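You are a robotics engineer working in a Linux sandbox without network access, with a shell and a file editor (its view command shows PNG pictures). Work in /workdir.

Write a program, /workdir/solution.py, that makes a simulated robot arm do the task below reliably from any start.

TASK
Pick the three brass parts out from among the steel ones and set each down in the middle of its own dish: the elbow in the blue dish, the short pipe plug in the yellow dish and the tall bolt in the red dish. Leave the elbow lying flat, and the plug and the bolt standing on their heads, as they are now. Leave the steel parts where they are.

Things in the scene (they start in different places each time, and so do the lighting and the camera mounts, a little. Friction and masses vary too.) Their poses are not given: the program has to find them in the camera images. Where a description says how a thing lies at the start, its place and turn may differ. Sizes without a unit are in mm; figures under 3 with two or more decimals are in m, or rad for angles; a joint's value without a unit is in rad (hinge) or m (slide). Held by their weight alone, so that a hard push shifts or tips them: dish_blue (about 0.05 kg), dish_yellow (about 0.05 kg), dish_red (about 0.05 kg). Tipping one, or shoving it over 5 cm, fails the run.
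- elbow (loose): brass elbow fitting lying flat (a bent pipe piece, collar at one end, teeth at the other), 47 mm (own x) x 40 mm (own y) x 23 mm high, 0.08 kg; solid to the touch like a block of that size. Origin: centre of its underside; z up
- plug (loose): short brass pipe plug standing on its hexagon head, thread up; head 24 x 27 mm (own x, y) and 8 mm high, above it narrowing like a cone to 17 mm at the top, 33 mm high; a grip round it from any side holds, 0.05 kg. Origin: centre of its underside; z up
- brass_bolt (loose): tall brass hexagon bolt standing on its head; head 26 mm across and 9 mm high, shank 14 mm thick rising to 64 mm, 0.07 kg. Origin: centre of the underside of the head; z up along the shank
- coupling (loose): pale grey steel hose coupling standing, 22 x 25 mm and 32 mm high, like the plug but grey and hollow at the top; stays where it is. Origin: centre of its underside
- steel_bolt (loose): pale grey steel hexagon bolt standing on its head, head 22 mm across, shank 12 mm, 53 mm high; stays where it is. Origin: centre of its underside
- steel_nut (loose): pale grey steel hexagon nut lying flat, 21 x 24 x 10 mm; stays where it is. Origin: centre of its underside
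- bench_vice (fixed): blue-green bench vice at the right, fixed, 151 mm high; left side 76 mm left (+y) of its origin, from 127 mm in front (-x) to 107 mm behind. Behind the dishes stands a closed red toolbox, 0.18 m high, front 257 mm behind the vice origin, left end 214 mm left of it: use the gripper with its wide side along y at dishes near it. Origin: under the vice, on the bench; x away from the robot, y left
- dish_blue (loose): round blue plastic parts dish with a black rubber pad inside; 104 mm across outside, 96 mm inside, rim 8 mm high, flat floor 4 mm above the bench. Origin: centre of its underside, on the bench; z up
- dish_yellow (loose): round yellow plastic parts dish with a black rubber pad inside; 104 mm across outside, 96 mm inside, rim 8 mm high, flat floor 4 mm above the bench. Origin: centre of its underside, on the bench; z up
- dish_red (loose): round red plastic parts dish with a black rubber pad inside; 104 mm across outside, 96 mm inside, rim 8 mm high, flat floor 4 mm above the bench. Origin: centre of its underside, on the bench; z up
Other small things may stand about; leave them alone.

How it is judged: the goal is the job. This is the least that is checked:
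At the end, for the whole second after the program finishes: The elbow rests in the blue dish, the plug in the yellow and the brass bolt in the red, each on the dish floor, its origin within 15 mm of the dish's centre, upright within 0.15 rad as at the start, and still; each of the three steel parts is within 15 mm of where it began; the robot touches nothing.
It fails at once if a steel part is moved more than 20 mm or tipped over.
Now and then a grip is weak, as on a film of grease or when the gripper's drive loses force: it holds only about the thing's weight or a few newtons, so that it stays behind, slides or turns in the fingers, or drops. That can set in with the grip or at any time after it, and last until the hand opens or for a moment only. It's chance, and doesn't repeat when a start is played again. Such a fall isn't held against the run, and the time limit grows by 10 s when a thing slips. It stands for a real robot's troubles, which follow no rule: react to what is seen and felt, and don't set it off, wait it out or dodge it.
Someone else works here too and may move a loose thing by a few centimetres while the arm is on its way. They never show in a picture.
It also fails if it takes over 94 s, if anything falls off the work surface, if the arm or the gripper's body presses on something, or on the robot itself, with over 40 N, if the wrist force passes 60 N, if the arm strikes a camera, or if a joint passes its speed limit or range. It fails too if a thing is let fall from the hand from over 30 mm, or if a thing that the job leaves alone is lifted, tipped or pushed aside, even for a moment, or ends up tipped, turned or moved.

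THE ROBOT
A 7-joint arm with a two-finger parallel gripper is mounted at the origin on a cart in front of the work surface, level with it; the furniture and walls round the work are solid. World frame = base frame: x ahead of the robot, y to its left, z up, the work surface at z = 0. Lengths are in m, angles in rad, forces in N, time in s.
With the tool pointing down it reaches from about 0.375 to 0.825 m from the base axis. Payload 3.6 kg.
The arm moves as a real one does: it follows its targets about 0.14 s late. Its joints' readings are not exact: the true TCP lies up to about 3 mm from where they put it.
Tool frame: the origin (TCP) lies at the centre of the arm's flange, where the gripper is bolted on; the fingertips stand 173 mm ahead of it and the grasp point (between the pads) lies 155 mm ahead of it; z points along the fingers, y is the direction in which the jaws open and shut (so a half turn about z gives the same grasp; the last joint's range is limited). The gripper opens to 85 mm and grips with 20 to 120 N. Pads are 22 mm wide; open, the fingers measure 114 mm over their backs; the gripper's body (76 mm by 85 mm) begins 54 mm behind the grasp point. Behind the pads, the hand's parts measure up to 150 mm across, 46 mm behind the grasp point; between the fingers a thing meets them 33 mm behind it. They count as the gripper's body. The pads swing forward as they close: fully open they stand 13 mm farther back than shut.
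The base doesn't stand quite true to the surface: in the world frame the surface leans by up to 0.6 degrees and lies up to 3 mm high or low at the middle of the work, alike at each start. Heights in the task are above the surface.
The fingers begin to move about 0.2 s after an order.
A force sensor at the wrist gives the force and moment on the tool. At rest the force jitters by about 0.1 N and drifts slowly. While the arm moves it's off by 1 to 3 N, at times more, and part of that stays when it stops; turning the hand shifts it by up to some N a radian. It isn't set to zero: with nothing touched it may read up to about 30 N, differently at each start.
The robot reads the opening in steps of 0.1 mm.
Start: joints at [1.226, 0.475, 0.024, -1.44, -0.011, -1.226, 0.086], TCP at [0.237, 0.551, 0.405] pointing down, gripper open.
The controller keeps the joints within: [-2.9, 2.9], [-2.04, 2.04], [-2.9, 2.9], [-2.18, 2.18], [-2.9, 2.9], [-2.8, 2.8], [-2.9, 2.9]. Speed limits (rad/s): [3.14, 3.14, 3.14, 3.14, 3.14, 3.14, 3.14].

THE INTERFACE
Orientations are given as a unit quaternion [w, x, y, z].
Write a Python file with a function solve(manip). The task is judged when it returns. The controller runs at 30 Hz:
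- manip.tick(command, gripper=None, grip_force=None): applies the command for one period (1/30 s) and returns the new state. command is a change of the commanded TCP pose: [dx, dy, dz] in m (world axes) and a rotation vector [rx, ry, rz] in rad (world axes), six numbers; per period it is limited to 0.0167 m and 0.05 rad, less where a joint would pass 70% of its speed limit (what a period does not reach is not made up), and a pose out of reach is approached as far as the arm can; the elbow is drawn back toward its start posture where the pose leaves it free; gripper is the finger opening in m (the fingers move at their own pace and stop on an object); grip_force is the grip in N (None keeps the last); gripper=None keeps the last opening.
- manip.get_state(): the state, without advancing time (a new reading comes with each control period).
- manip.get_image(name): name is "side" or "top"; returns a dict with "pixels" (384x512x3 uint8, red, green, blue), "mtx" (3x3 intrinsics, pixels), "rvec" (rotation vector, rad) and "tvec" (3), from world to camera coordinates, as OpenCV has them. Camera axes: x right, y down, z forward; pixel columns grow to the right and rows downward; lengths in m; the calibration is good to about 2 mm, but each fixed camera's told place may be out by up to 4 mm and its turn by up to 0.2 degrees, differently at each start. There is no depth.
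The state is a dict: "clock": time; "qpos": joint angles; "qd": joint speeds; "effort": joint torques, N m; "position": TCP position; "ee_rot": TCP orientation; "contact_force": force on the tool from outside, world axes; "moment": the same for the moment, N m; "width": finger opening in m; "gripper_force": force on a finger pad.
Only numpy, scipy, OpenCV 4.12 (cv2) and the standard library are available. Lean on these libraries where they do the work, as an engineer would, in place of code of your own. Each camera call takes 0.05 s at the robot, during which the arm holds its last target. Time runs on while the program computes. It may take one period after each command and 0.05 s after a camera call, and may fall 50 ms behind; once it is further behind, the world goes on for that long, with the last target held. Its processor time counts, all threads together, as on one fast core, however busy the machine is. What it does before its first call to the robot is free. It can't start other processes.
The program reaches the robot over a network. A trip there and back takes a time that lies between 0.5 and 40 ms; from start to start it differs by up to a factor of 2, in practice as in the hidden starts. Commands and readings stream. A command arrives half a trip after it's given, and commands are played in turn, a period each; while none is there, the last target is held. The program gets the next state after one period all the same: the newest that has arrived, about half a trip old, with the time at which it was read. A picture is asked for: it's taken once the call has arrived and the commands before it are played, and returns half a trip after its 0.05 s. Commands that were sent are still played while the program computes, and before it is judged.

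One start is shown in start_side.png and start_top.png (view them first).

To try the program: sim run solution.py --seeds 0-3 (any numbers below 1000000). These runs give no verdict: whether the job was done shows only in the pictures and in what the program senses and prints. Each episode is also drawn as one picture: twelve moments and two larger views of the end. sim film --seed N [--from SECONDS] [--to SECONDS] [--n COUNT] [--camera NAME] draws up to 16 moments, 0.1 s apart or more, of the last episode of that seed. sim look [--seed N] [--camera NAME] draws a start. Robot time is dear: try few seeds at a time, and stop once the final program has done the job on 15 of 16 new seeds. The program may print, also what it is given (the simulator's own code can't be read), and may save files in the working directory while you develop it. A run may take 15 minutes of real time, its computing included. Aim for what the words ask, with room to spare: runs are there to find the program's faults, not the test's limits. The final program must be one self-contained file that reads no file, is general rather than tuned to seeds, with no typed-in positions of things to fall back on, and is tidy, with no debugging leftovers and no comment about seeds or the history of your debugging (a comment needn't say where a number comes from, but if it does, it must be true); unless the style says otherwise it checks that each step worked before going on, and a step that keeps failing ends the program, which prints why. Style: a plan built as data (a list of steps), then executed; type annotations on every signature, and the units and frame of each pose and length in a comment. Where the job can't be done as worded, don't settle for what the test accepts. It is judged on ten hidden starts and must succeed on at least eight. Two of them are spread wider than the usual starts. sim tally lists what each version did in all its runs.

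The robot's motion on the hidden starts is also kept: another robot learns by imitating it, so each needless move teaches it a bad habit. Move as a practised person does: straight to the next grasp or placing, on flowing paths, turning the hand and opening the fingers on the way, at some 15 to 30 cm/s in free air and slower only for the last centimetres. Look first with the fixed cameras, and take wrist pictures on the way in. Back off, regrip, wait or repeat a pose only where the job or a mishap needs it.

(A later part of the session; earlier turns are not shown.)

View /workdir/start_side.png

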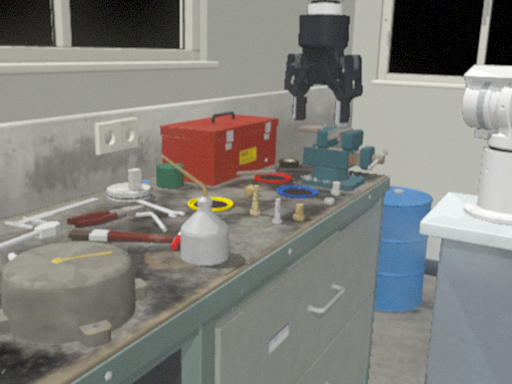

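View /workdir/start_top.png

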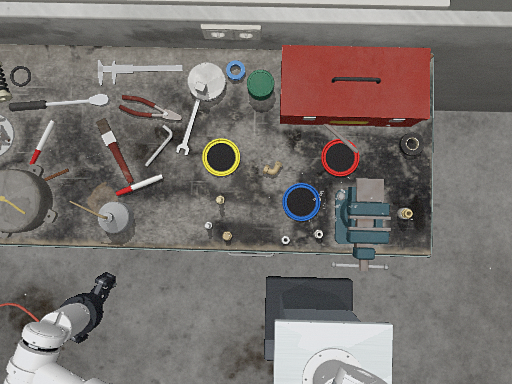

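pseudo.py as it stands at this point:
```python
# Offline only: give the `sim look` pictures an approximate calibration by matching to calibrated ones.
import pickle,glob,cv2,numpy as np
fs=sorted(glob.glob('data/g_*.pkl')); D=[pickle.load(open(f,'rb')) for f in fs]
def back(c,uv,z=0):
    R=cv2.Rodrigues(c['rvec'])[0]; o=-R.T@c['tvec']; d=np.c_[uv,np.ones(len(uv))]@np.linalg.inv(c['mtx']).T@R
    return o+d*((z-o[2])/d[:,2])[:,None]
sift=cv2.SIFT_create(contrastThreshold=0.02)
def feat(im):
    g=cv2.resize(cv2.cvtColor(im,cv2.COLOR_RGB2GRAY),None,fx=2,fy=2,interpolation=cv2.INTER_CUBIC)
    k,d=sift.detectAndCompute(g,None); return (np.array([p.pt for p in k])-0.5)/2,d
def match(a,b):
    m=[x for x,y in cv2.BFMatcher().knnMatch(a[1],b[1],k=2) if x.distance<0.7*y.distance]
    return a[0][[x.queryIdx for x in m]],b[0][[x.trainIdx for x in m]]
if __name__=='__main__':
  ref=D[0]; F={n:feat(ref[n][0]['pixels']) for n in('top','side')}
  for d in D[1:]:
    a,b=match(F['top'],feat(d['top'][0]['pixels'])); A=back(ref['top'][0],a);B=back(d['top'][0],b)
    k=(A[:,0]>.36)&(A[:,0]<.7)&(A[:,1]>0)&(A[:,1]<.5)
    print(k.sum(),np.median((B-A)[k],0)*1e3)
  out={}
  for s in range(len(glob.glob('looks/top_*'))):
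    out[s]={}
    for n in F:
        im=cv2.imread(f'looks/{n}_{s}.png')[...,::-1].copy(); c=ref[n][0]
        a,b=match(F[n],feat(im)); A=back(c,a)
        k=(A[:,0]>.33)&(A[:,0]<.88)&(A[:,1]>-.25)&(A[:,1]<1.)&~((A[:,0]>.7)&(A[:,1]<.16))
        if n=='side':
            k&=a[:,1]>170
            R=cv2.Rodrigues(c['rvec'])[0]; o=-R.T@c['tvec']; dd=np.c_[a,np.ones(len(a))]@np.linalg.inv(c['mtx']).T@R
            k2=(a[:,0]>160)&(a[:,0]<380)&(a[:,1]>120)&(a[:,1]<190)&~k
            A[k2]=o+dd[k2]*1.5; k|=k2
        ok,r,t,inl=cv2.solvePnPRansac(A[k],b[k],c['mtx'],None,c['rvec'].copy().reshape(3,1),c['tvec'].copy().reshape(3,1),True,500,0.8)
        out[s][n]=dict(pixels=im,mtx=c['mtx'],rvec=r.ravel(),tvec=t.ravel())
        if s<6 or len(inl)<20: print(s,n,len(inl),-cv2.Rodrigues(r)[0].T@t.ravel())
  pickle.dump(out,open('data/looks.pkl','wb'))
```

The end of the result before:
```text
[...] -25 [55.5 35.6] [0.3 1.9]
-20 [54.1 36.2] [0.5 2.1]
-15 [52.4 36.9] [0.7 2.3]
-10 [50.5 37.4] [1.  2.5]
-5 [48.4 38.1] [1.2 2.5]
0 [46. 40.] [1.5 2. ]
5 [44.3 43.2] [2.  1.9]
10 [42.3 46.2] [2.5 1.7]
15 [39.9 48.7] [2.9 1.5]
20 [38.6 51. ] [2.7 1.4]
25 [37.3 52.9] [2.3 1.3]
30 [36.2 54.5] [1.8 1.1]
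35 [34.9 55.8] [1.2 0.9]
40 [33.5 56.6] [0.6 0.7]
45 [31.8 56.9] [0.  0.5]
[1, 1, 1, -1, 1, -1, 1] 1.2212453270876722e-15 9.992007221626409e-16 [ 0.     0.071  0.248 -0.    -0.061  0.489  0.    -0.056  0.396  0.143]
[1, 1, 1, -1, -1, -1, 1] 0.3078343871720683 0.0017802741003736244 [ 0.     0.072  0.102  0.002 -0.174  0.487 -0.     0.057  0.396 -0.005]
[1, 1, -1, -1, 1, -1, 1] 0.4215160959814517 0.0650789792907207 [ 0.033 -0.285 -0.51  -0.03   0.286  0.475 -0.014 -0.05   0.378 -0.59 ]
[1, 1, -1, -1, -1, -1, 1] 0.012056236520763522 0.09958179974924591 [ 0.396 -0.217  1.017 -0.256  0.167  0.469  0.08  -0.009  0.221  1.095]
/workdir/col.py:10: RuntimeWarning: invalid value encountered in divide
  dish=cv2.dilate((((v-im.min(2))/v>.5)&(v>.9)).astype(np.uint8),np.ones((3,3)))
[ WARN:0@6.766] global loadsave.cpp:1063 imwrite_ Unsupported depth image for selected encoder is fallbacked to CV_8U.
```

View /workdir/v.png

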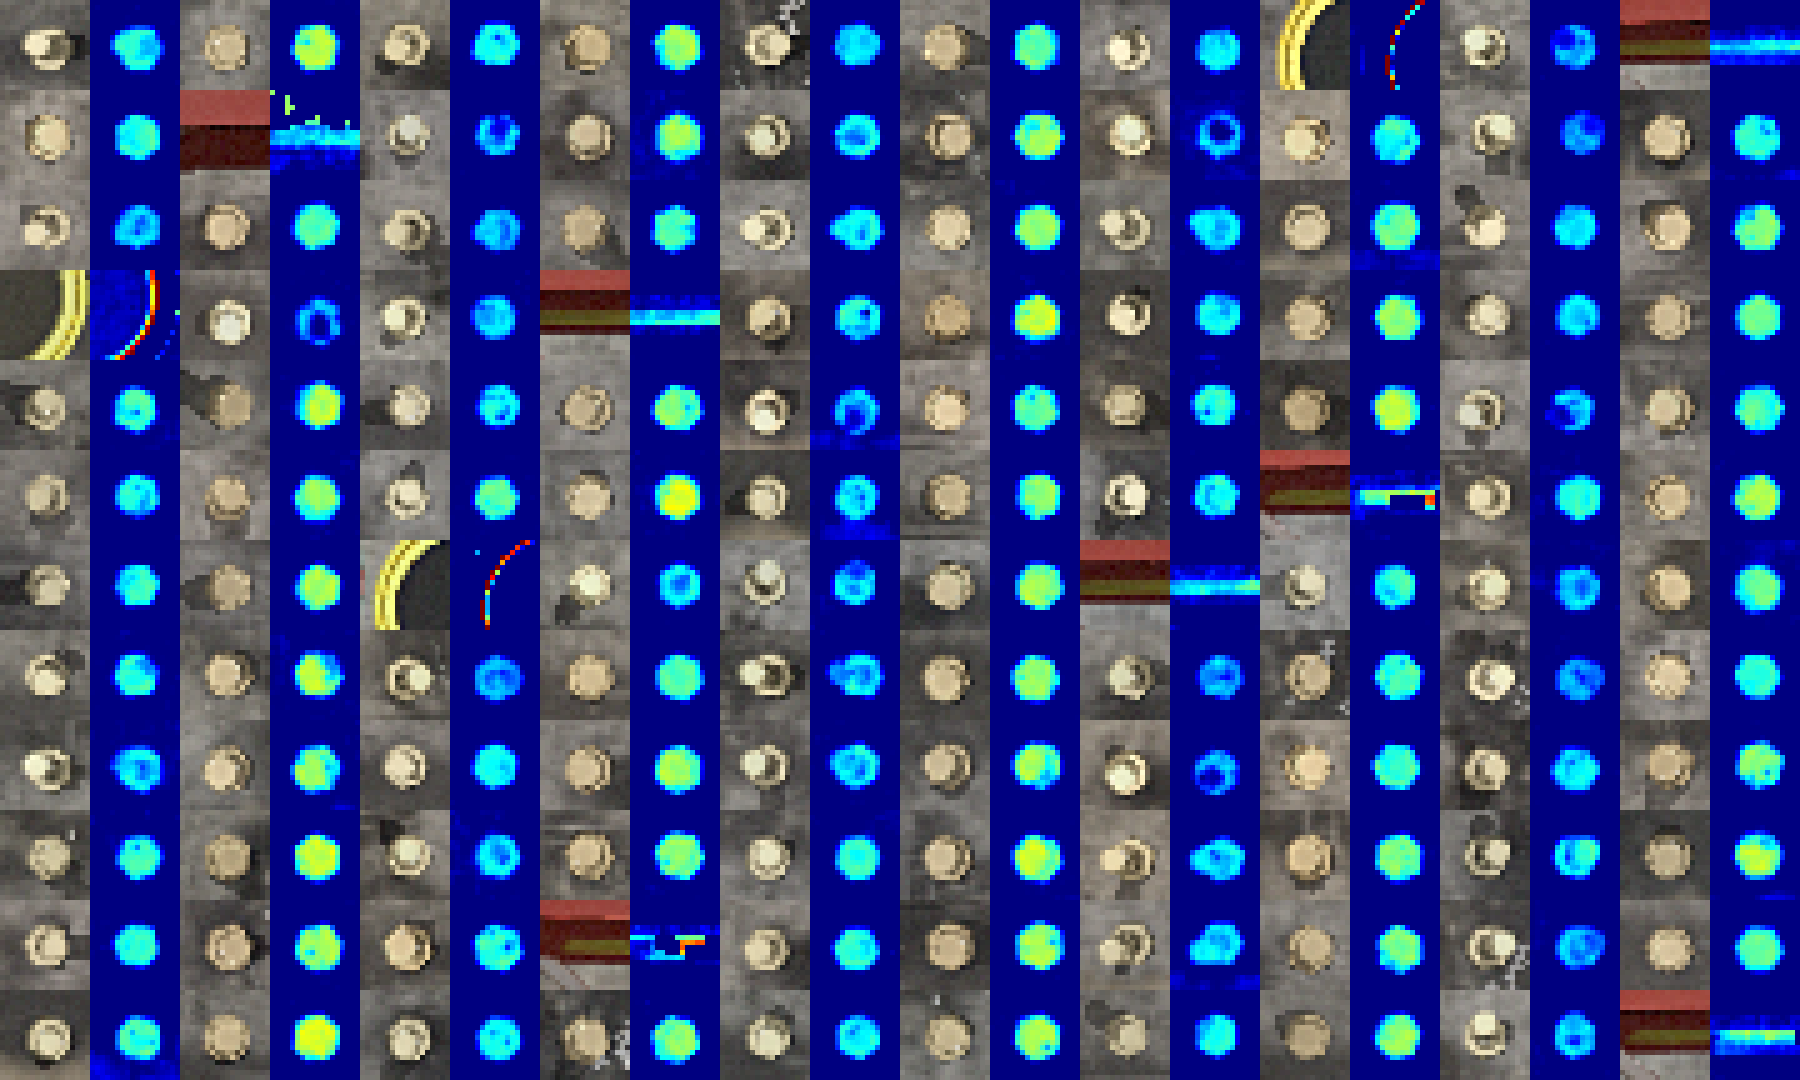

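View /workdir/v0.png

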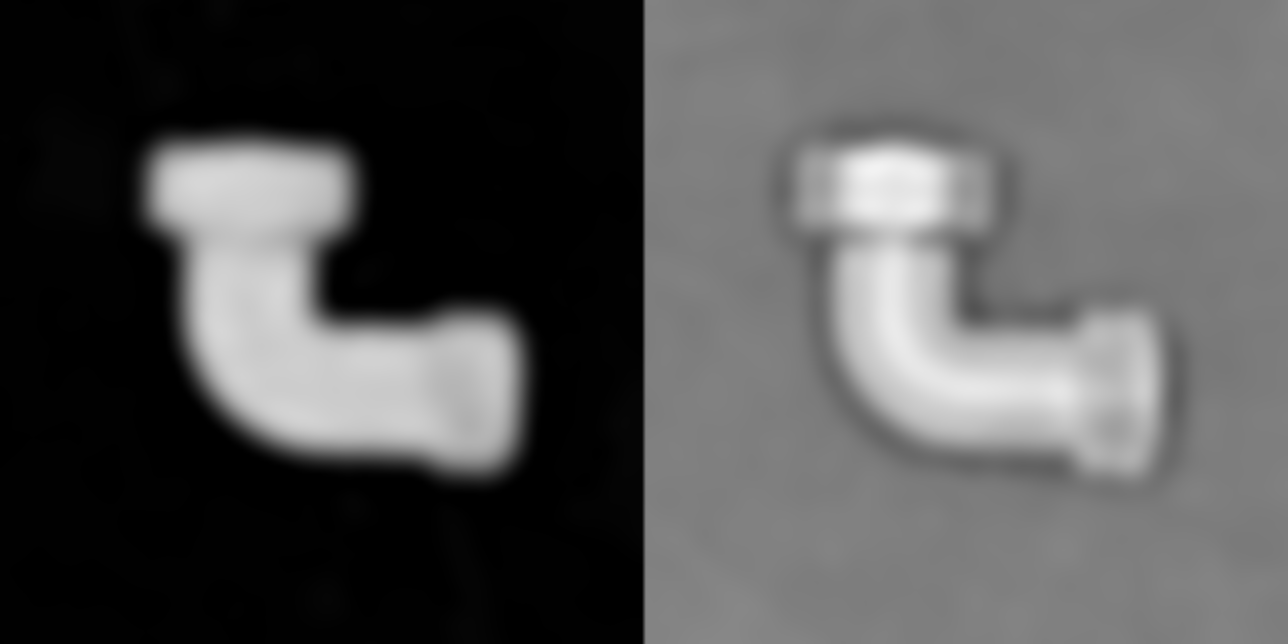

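```bash
cd /workdir; cat > p1.py <<'E'
"""Sort the three brass parts into their dishes, using the two fixed cameras.

Lengths are in m, angles in rad, forces in N and times in s. Positions are in the world
frame (x ahead, y left, z up) unless a comment names another frame; "px" means pixels.

A hand pose is the array [x, y, z, yaw, tilt]: the world position of the point between the
shut fingertips, the turn about the vertical (0: jaws open along y) and the lean about the
jaw axis (0: fingers straight down; positive: the wrist leans toward the yaw direction).
"""
from collections import Counter, deque
from dataclasses import dataclass, replace
from functools import cached_property
from itertools import permutations, product
from typing import Any, Callable, Iterable, Optional, Sequence

import cv2
import numpy as np
from scipy.spatial.transform import Rotation

Array = np.ndarray


class StepFailed(Exception):
    """A step did not have the result it should have had."""


def ramp(value: Array, low: float, high: float) -> Array:
    """0 at `low`, 1 at `high`, linear between and constant beyond."""
    return np.clip((value - low) / (high - low), 0.0, 1.0)


def distance(a: Array, b: Array) -> float:
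    """Horizontal distance (m) between two world positions."""
    return float(np.hypot(a[0] - b[0], a[1] - b[1]))


# ---------------------------------------------------------------- the things

DISH_RADIUS, DISH_PAD_RADIUS = 0.052, 0.040  # m, from the dish's centre
DISH_FLOOR, DISH_RIM = 0.004, 0.008  # m, above the bench
# Boxes (low corner, high corner): m, world axes, from the vice's origin.
VICE_BOX = np.array([[-0.127, -0.080, 0.0], [0.107, 0.076, 0.151]])
TOOLBOX_BOX = np.array([[0.252, -0.200, 0.0], [0.430, 0.216, 0.180]])


def bench_height(xy: Array) -> float:
    """World z (m) of the bench at a world position: a plane measured by touch."""
    return float(-0.0005 + 0.0063 * (xy[0] - 0.48) + 0.003 * (xy[1] - 0.235))


def rod(start: Sequence[float], end: Sequence[float], radius: float) -> Array:
    """Corner points (m) of a cylinder whose ends and radius are given in mm."""
    ends = np.array([start, end], float)
    across = np.linalg.svd(ends[1:] - ends[:1])[2][1:]
    angles = np.arange(12) * np.pi / 6
    circle = radius * np.c_[np.cos(angles), np.sin(angles)] @ across
    return (ends[:, None] + circle).reshape(-1, 3) / 1000


def dish_ring() -> Array:
    """The coloured ring of a dish as convex pieces (m, the dish's own frame)."""
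    section = [(DISH_PAD_RADIUS, DISH_FLOOR), (DISH_RADIUS - 0.004, DISH_RIM),
               (DISH_RADIUS, DISH_RIM), (DISH_RADIUS, 0.0)]
    angles = np.linspace(0, 2 * np.pi, 21)
    return np.array([[(r * np.cos(a), r * np.sin(a), z) for a in pair for r, z in section]
                     for pair in zip(angles, angles[1:])])


@dataclass(frozen=True, eq=False)
class Kind:
    """What is known of a thing beforehand. Lengths: m, in the thing's own frame."""
    name: str
    colour: str
    pieces: Array  # convex pieces, (piece, point, xyz)
    widths: tuple[float, float] = (0.0, 0.0)  # between the pads: along own y, along own x
    round: bool = True  # looks and grips alike from every side
    tip_height: float = 0.0  # own z of the fingertips when it is gripped upright
    fallen_grip: float = 0.0  # own z of the pads' lowest point when it is gripped lying
    fallen: tuple[tuple[float, float], ...] = ()  # (lean, spin) of its other resting poses


ELBOW = Kind(
    "elbow", "brass",
    np.array([rod((-10.5, 20, 11.5), (-10.5, 9, 11.5), 12),
              rod((-10.5, 9, 11.5), (-10.5, -2, 11.5), 8),
              rod((-10.5, 1, 11.5), (-7, -8.5, 11.5), 8),
              rod((-8.5, -7, 11.5), (1, -10.5, 11.5), 8),
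              rod((-2, -10.5, 11.5), (12, -10.5, 11.5), 8),
              rod((12, -10.5, 11.5), (23.5, -10.5, 11.5), 10)]),
    widths=(0.040, 0.047), round=False, tip_height=0.004, fallen_grip=0.016,
    fallen=((np.pi, 0.0), *((np.pi / 2, k * np.pi / 2) for k in range(4))))
PLUG = Kind(
    "plug", "brass",
    np.array([rod((0, 0, 0), (0, 0, 9), 13), rod((0, 0, 9), (0, 0, 33), 9)]),
    widths=(0.025, 0.025), tip_height=0.0035, fallen_grip=0.015, fallen=((1.72, 0.0),))
BOLT = Kind(
    "brass bolt", "brass",
    np.array([rod((0, 0, 0), (0, 0, 9), 12.5), rod((0, 0, 9), (0, 0, 64), 7)]),
    widths=(0.014, 0.014), tip_height=0.021, fallen_grip=0.031, fallen=((1.66, 0.0),))
DISH_OF = {part: Kind(f"{colour} dish", colour, dish_ring())
           for part, colour in ((ELBOW, "blue"), (PLUG, "yellow"), (BOLT, "red"))}
PARTS, DISHES = tuple(DISH_OF), tuple(DISH_OF.values())


@dataclass(frozen=True, eq=False)
class Thing:
    """A thing at a pose; its rotation is Rz(heading) Ry(lean) Rz(spin), in rad."""
    kind: Kind
    origin: Array  # m, world frame
    heading: float = 0.0
    lean: float = 0.0
    spin: float = 0.0

    @cached_property
    def axes(self) -> Array:
        """Rotation matrix from its own frame to the world."""
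        return Rotation.from_euler("ZYZ", [self.heading, self.lean, self.spin]).as_matrix()

    @cached_property
    def pieces(self) -> Array:
        """Its convex pieces (m, world frame)."""
        return self.kind.pieces @ self.axes.T + self.origin

    @property
    def centre(self) -> Array:
        """The middle of its own z axis (m, world frame)."""
        return self.origin + self.axes[:, 2] * self.kind.pieces[..., 2].max() / 2

    def moved(self, shift: Array) -> "Thing":
        """The thing displaced by `shift` (m, world axes)."""
        return replace(self, origin=self.origin + shift)

    def resting_on(self, floor: float) -> "Thing":
        """The thing with its lowest point at world z = `floor` (m)."""
        lowest = self.pieces[..., 2].min() if self.lean else self.origin[2]
        return self.moved(np.array([0.0, 0.0, floor - lowest]))


# ---------------------------------------------------------------- pictures

# Corners (m, world frame) of the space ahead of the robot that is searched.
SEARCH_SPACE = np.array(list(product((0.32, 0.76), (-0.10, 0.64), (0.0, 0.10))))


@dataclass(frozen=True)
class Match:
    """Where a thing's outline fits a colour mask best."""
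    thing: Thing
    slide: Array  # px, from where it was expected
    area: float  # px, of the outline
    cover: float  # share of the outline that the mask fills there
    cover_before: float  # the same where it was expected

    @property
    def score(self) -> float:
        """Pixels explained less pixels wrongly covered."""
        return self.area * (2 * self.cover - 1)


class View:
    """A picture cropped to the search space and balanced so that the bench is grey, value 1."""

    def __init__(self, image: dict, correction: Array) -> None:
        """`correction` (px) is added to every projection of the told calibration."""
        self.rotation = cv2.Rodrigues(np.asarray(image["rvec"], float))[0]
        self.eye = -self.rotation.T @ np.ravel(image["tvec"])  # m, world frame
        self.lens = np.array(image["mtx"], float)
        corners = self.project(SEARCH_SPACE).clip(0).astype(int)
        (left, top), (right, bottom) = corners.min(0), corners.max(0)
        self.lens[:2, 2] += correction - (left, top)
        pixels = image["pixels"][top:bottom, left:right].astype(np.float32)
        sample = pixels[::4, ::4].reshape(-1, 3)
        grey = np.median(sample[np.ptp(sample, axis=1) <= 0.35 * sample.max(1)], axis=0)
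        self.red, self.green, self.blue = cv2.split(cv2.GaussianBlur(pixels / grey, (0, 0), 0.6))
        self.masks: dict[str, Array] = {}

    def project(self, points: Array) -> Array:
        """Pixels (column, row) of world points (m)."""
        rays = (points - self.eye) @ (self.lens @ self.rotation).T
        return rays[..., :2] / rays[..., 2:]

    def locate(self, pixels: Array, height: float) -> Array:
        """World points (m) at z = `height` (m) that show at these pixels."""
        rays = np.insert(pixels, 2, 1.0, axis=-1) @ np.linalg.inv(self.lens @ self.rotation).T
        return self.eye + rays * (height - self.eye[2]) / rays[..., 2:]

    def mask(self, colour: str) -> Array:
        """How surely (0 to 1) each pixel has the colour."""
        if colour not in self.masks:
            self.masks[colour] = self.classify(colour).astype(np.float32)
        return self.masks[colour]

    def classify(self, colour: str) -> Array:
        """The colour rules behind `mask`."""
        red, green, blue = self.red, self.green, self.blue
        if colour == "red":
            return ramp((red - np.maximum(green, blue)) / (red + 0.2), 0.2, 0.5)
        if colour == "blue":
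            return ramp(blue - red, 0.2, 0.8) * ramp(blue - green, 0.1, 0.25)
        if colour == "yellow":
            return ramp(np.minimum(red, green) - blue, 0.4, 0.7)
        if colour == "bright":
            relief = cv2.morphologyEx(green, cv2.MORPH_TOPHAT, np.ones((13, 13)))
            return ramp(green, 1.45, 1.7) * ramp(relief, 0.3, 0.5)
        warmth = np.maximum((red + green) / 2 - blue, 0)
        warmth *= ramp((red - green) / (np.abs(red - blue) + 0.03), 0.75, 0.55)
        # The top-hat takes out colour casts and the long, worn front edge of the bench.
        warmth = cv2.morphologyEx(warmth, cv2.MORPH_TOPHAT, np.ones((1, 41)))
        return ramp(warmth, 0.05, 0.17)

    def outline(self, thing: Thing) -> tuple[Array, Array]:
        """The thing's anti-aliased silhouette, and the pixel of its top left corner."""
        pixels = self.project(thing.pieces)
        corner = np.floor(pixels.min((0, 1))) - 1
        size = (np.ceil(pixels.max((0, 1))) - corner + 2).astype(int)
        fine = np.zeros(4 * size[::-1], np.float32)
        for piece in np.rint(((pixels - corner) * 4 + 1.5) * 16).astype(np.int32):
            cv2.fillConvexPoly(fine, cv2.convexHull(piece), 1.0, shift=4)
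        return cv2.resize(fine, tuple(size), interpolation=cv2.INTER_AREA), corner

    def without(self, mask: Array, things: Iterable[Thing], margin: int = 1) -> Array:
        """The mask with the things, and `margin` px round them, blanked out."""
        covered = np.zeros(mask.shape, np.uint8)
        for thing in things:
            for piece in np.rint(self.project(thing.pieces) * 16).astype(np.int32):
                cv2.fillConvexPoly(covered, cv2.convexHull(piece), 1, shift=4)
        return mask * (cv2.dilate(covered, None, iterations=margin) == 0)

    def match(self, mask: Array, thing: Thing, reach: float) -> Match:
        """Slide the thing over the bench, by up to about `reach` (m), to fit the mask."""
        patch, corner = self.outline(thing)
        centre = self.project(thing.centre)
        steps = self.project(thing.centre + reach * np.eye(3)[:2]) - centre
        margin = np.ceil(np.linalg.norm(steps, axis=0)).astype(int) + 1
        size = np.array(patch.shape[::-1]) + 2 * margin
        window = cv2.warpAffine(mask, np.c_[np.eye(2), margin - corner], tuple(size))
        cover = cv2.matchTemplate(window, patch, cv2.TM_CCORR) / patch.sum()
        smooth = cv2.GaussianBlur(cover, (0, 0), 0.7, borderType=cv2.BORDER_REPLICATE)
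        column, row = np.add(cv2.minMaxLoc(smooth[1:-1, 1:-1])[3], 1)
        slide = np.array([column + peak_offset(smooth[row, column - 1:column + 2]),
                          row + peak_offset(smooth[row - 1:row + 2, column])]) - margin
        shift = self.locate(centre + slide, thing.centre[2]) - thing.centre
        return Match(thing.moved(shift), slide, float(patch.sum()), float(cover[row, column]),
                     float(cover[margin[1], margin[0]]))

    def fit(self, mask: Array, thing: Thing, reach: float) -> Match:
        """Like `match`, but also turn the thing about the vertical."""
        def turned(base: Thing, angle: float) -> Thing:
            other = replace(base, heading=base.heading + angle)
            return other.moved(base.centre - other.centre)

        if thing.kind.round and not thing.lean:
            return self.match(mask, self.match(mask, thing, reach).thing, 0.004)
        rough = max((self.match(mask, turned(thing, angle), reach)
                     for angle in np.arange(20) * np.pi / 10), key=lambda m: m.cover).thing
        angles = np.linspace(-0.3, 0.3, 9)
        covers = [self.match(mask, turned(rough, angle), 0.004).cover for angle in angles]
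        fine = np.linspace(-0.3, 0.3, 61)
        best = fine[np.polyval(np.polyfit(angles, covers, 4), fine).argmax()]
        return self.match(mask, turned(rough, best), 0.004)


def peak_offset(values: Array) -> float:
    """Offset (px) from the middle one of three samples to the top of their parabola."""
    bend = max(2 * values[1] - values[0] - values[2], 1e-6)
    return float(np.clip((values[2] - values[0]) / (2 * bend), -0.5, 0.5))


def blobs(mask: Array, least: int) -> list[Array]:
    """The pixels (column, row) of each connected patch of at least `least` px."""
    _, labels, stats, _ = cv2.connectedComponentsWithStats((mask > 0.5).astype(np.uint8))
    return [np.argwhere(labels[y:y + h, x:x + w] == label)[:, ::-1] + (float(x), float(y))
            for label, (x, y, w, h, area) in enumerate(stats) if label and area >= least]


def solid(mask: Array) -> Array:
    """The mask with small holes filled, and specks and thin lines removed."""
    disc = cv2.getStructuringElement(cv2.MORPH_ELLIPSE, (5, 5))
    return cv2.morphologyEx(cv2.morphologyEx(mask, cv2.MORPH_CLOSE, disc), cv2.MORPH_OPEN, None)
E
cat > t1.py <<'E'
from p1 import *
import pickle
L=pickle.load(open('data/looks.pkl','rb'));rows=[]
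for s in (5,51,8,15,20,23,43,17):
    v=View(L[s]['top'],np.zeros(2)); w=View(L[s]['side'],np.zeros(2))
    f=lambda a:cv2.resize(np.clip(a,0,255).astype(np.uint8),(500,280))
    rows.append(np.hstack([f(x) for u in (v,w) for x in (np.dstack([u.blue,u.green,u.red])*110,np.dstack([u.mask('bright'),u.mask('brass'),u.mask('red')+u.mask('blue')+u.mask('yellow')])*255)]))
cv2.imwrite('v.png',np.vstack(rows[:7]))
E
python3 t1.py
```

View /workdir/v.png

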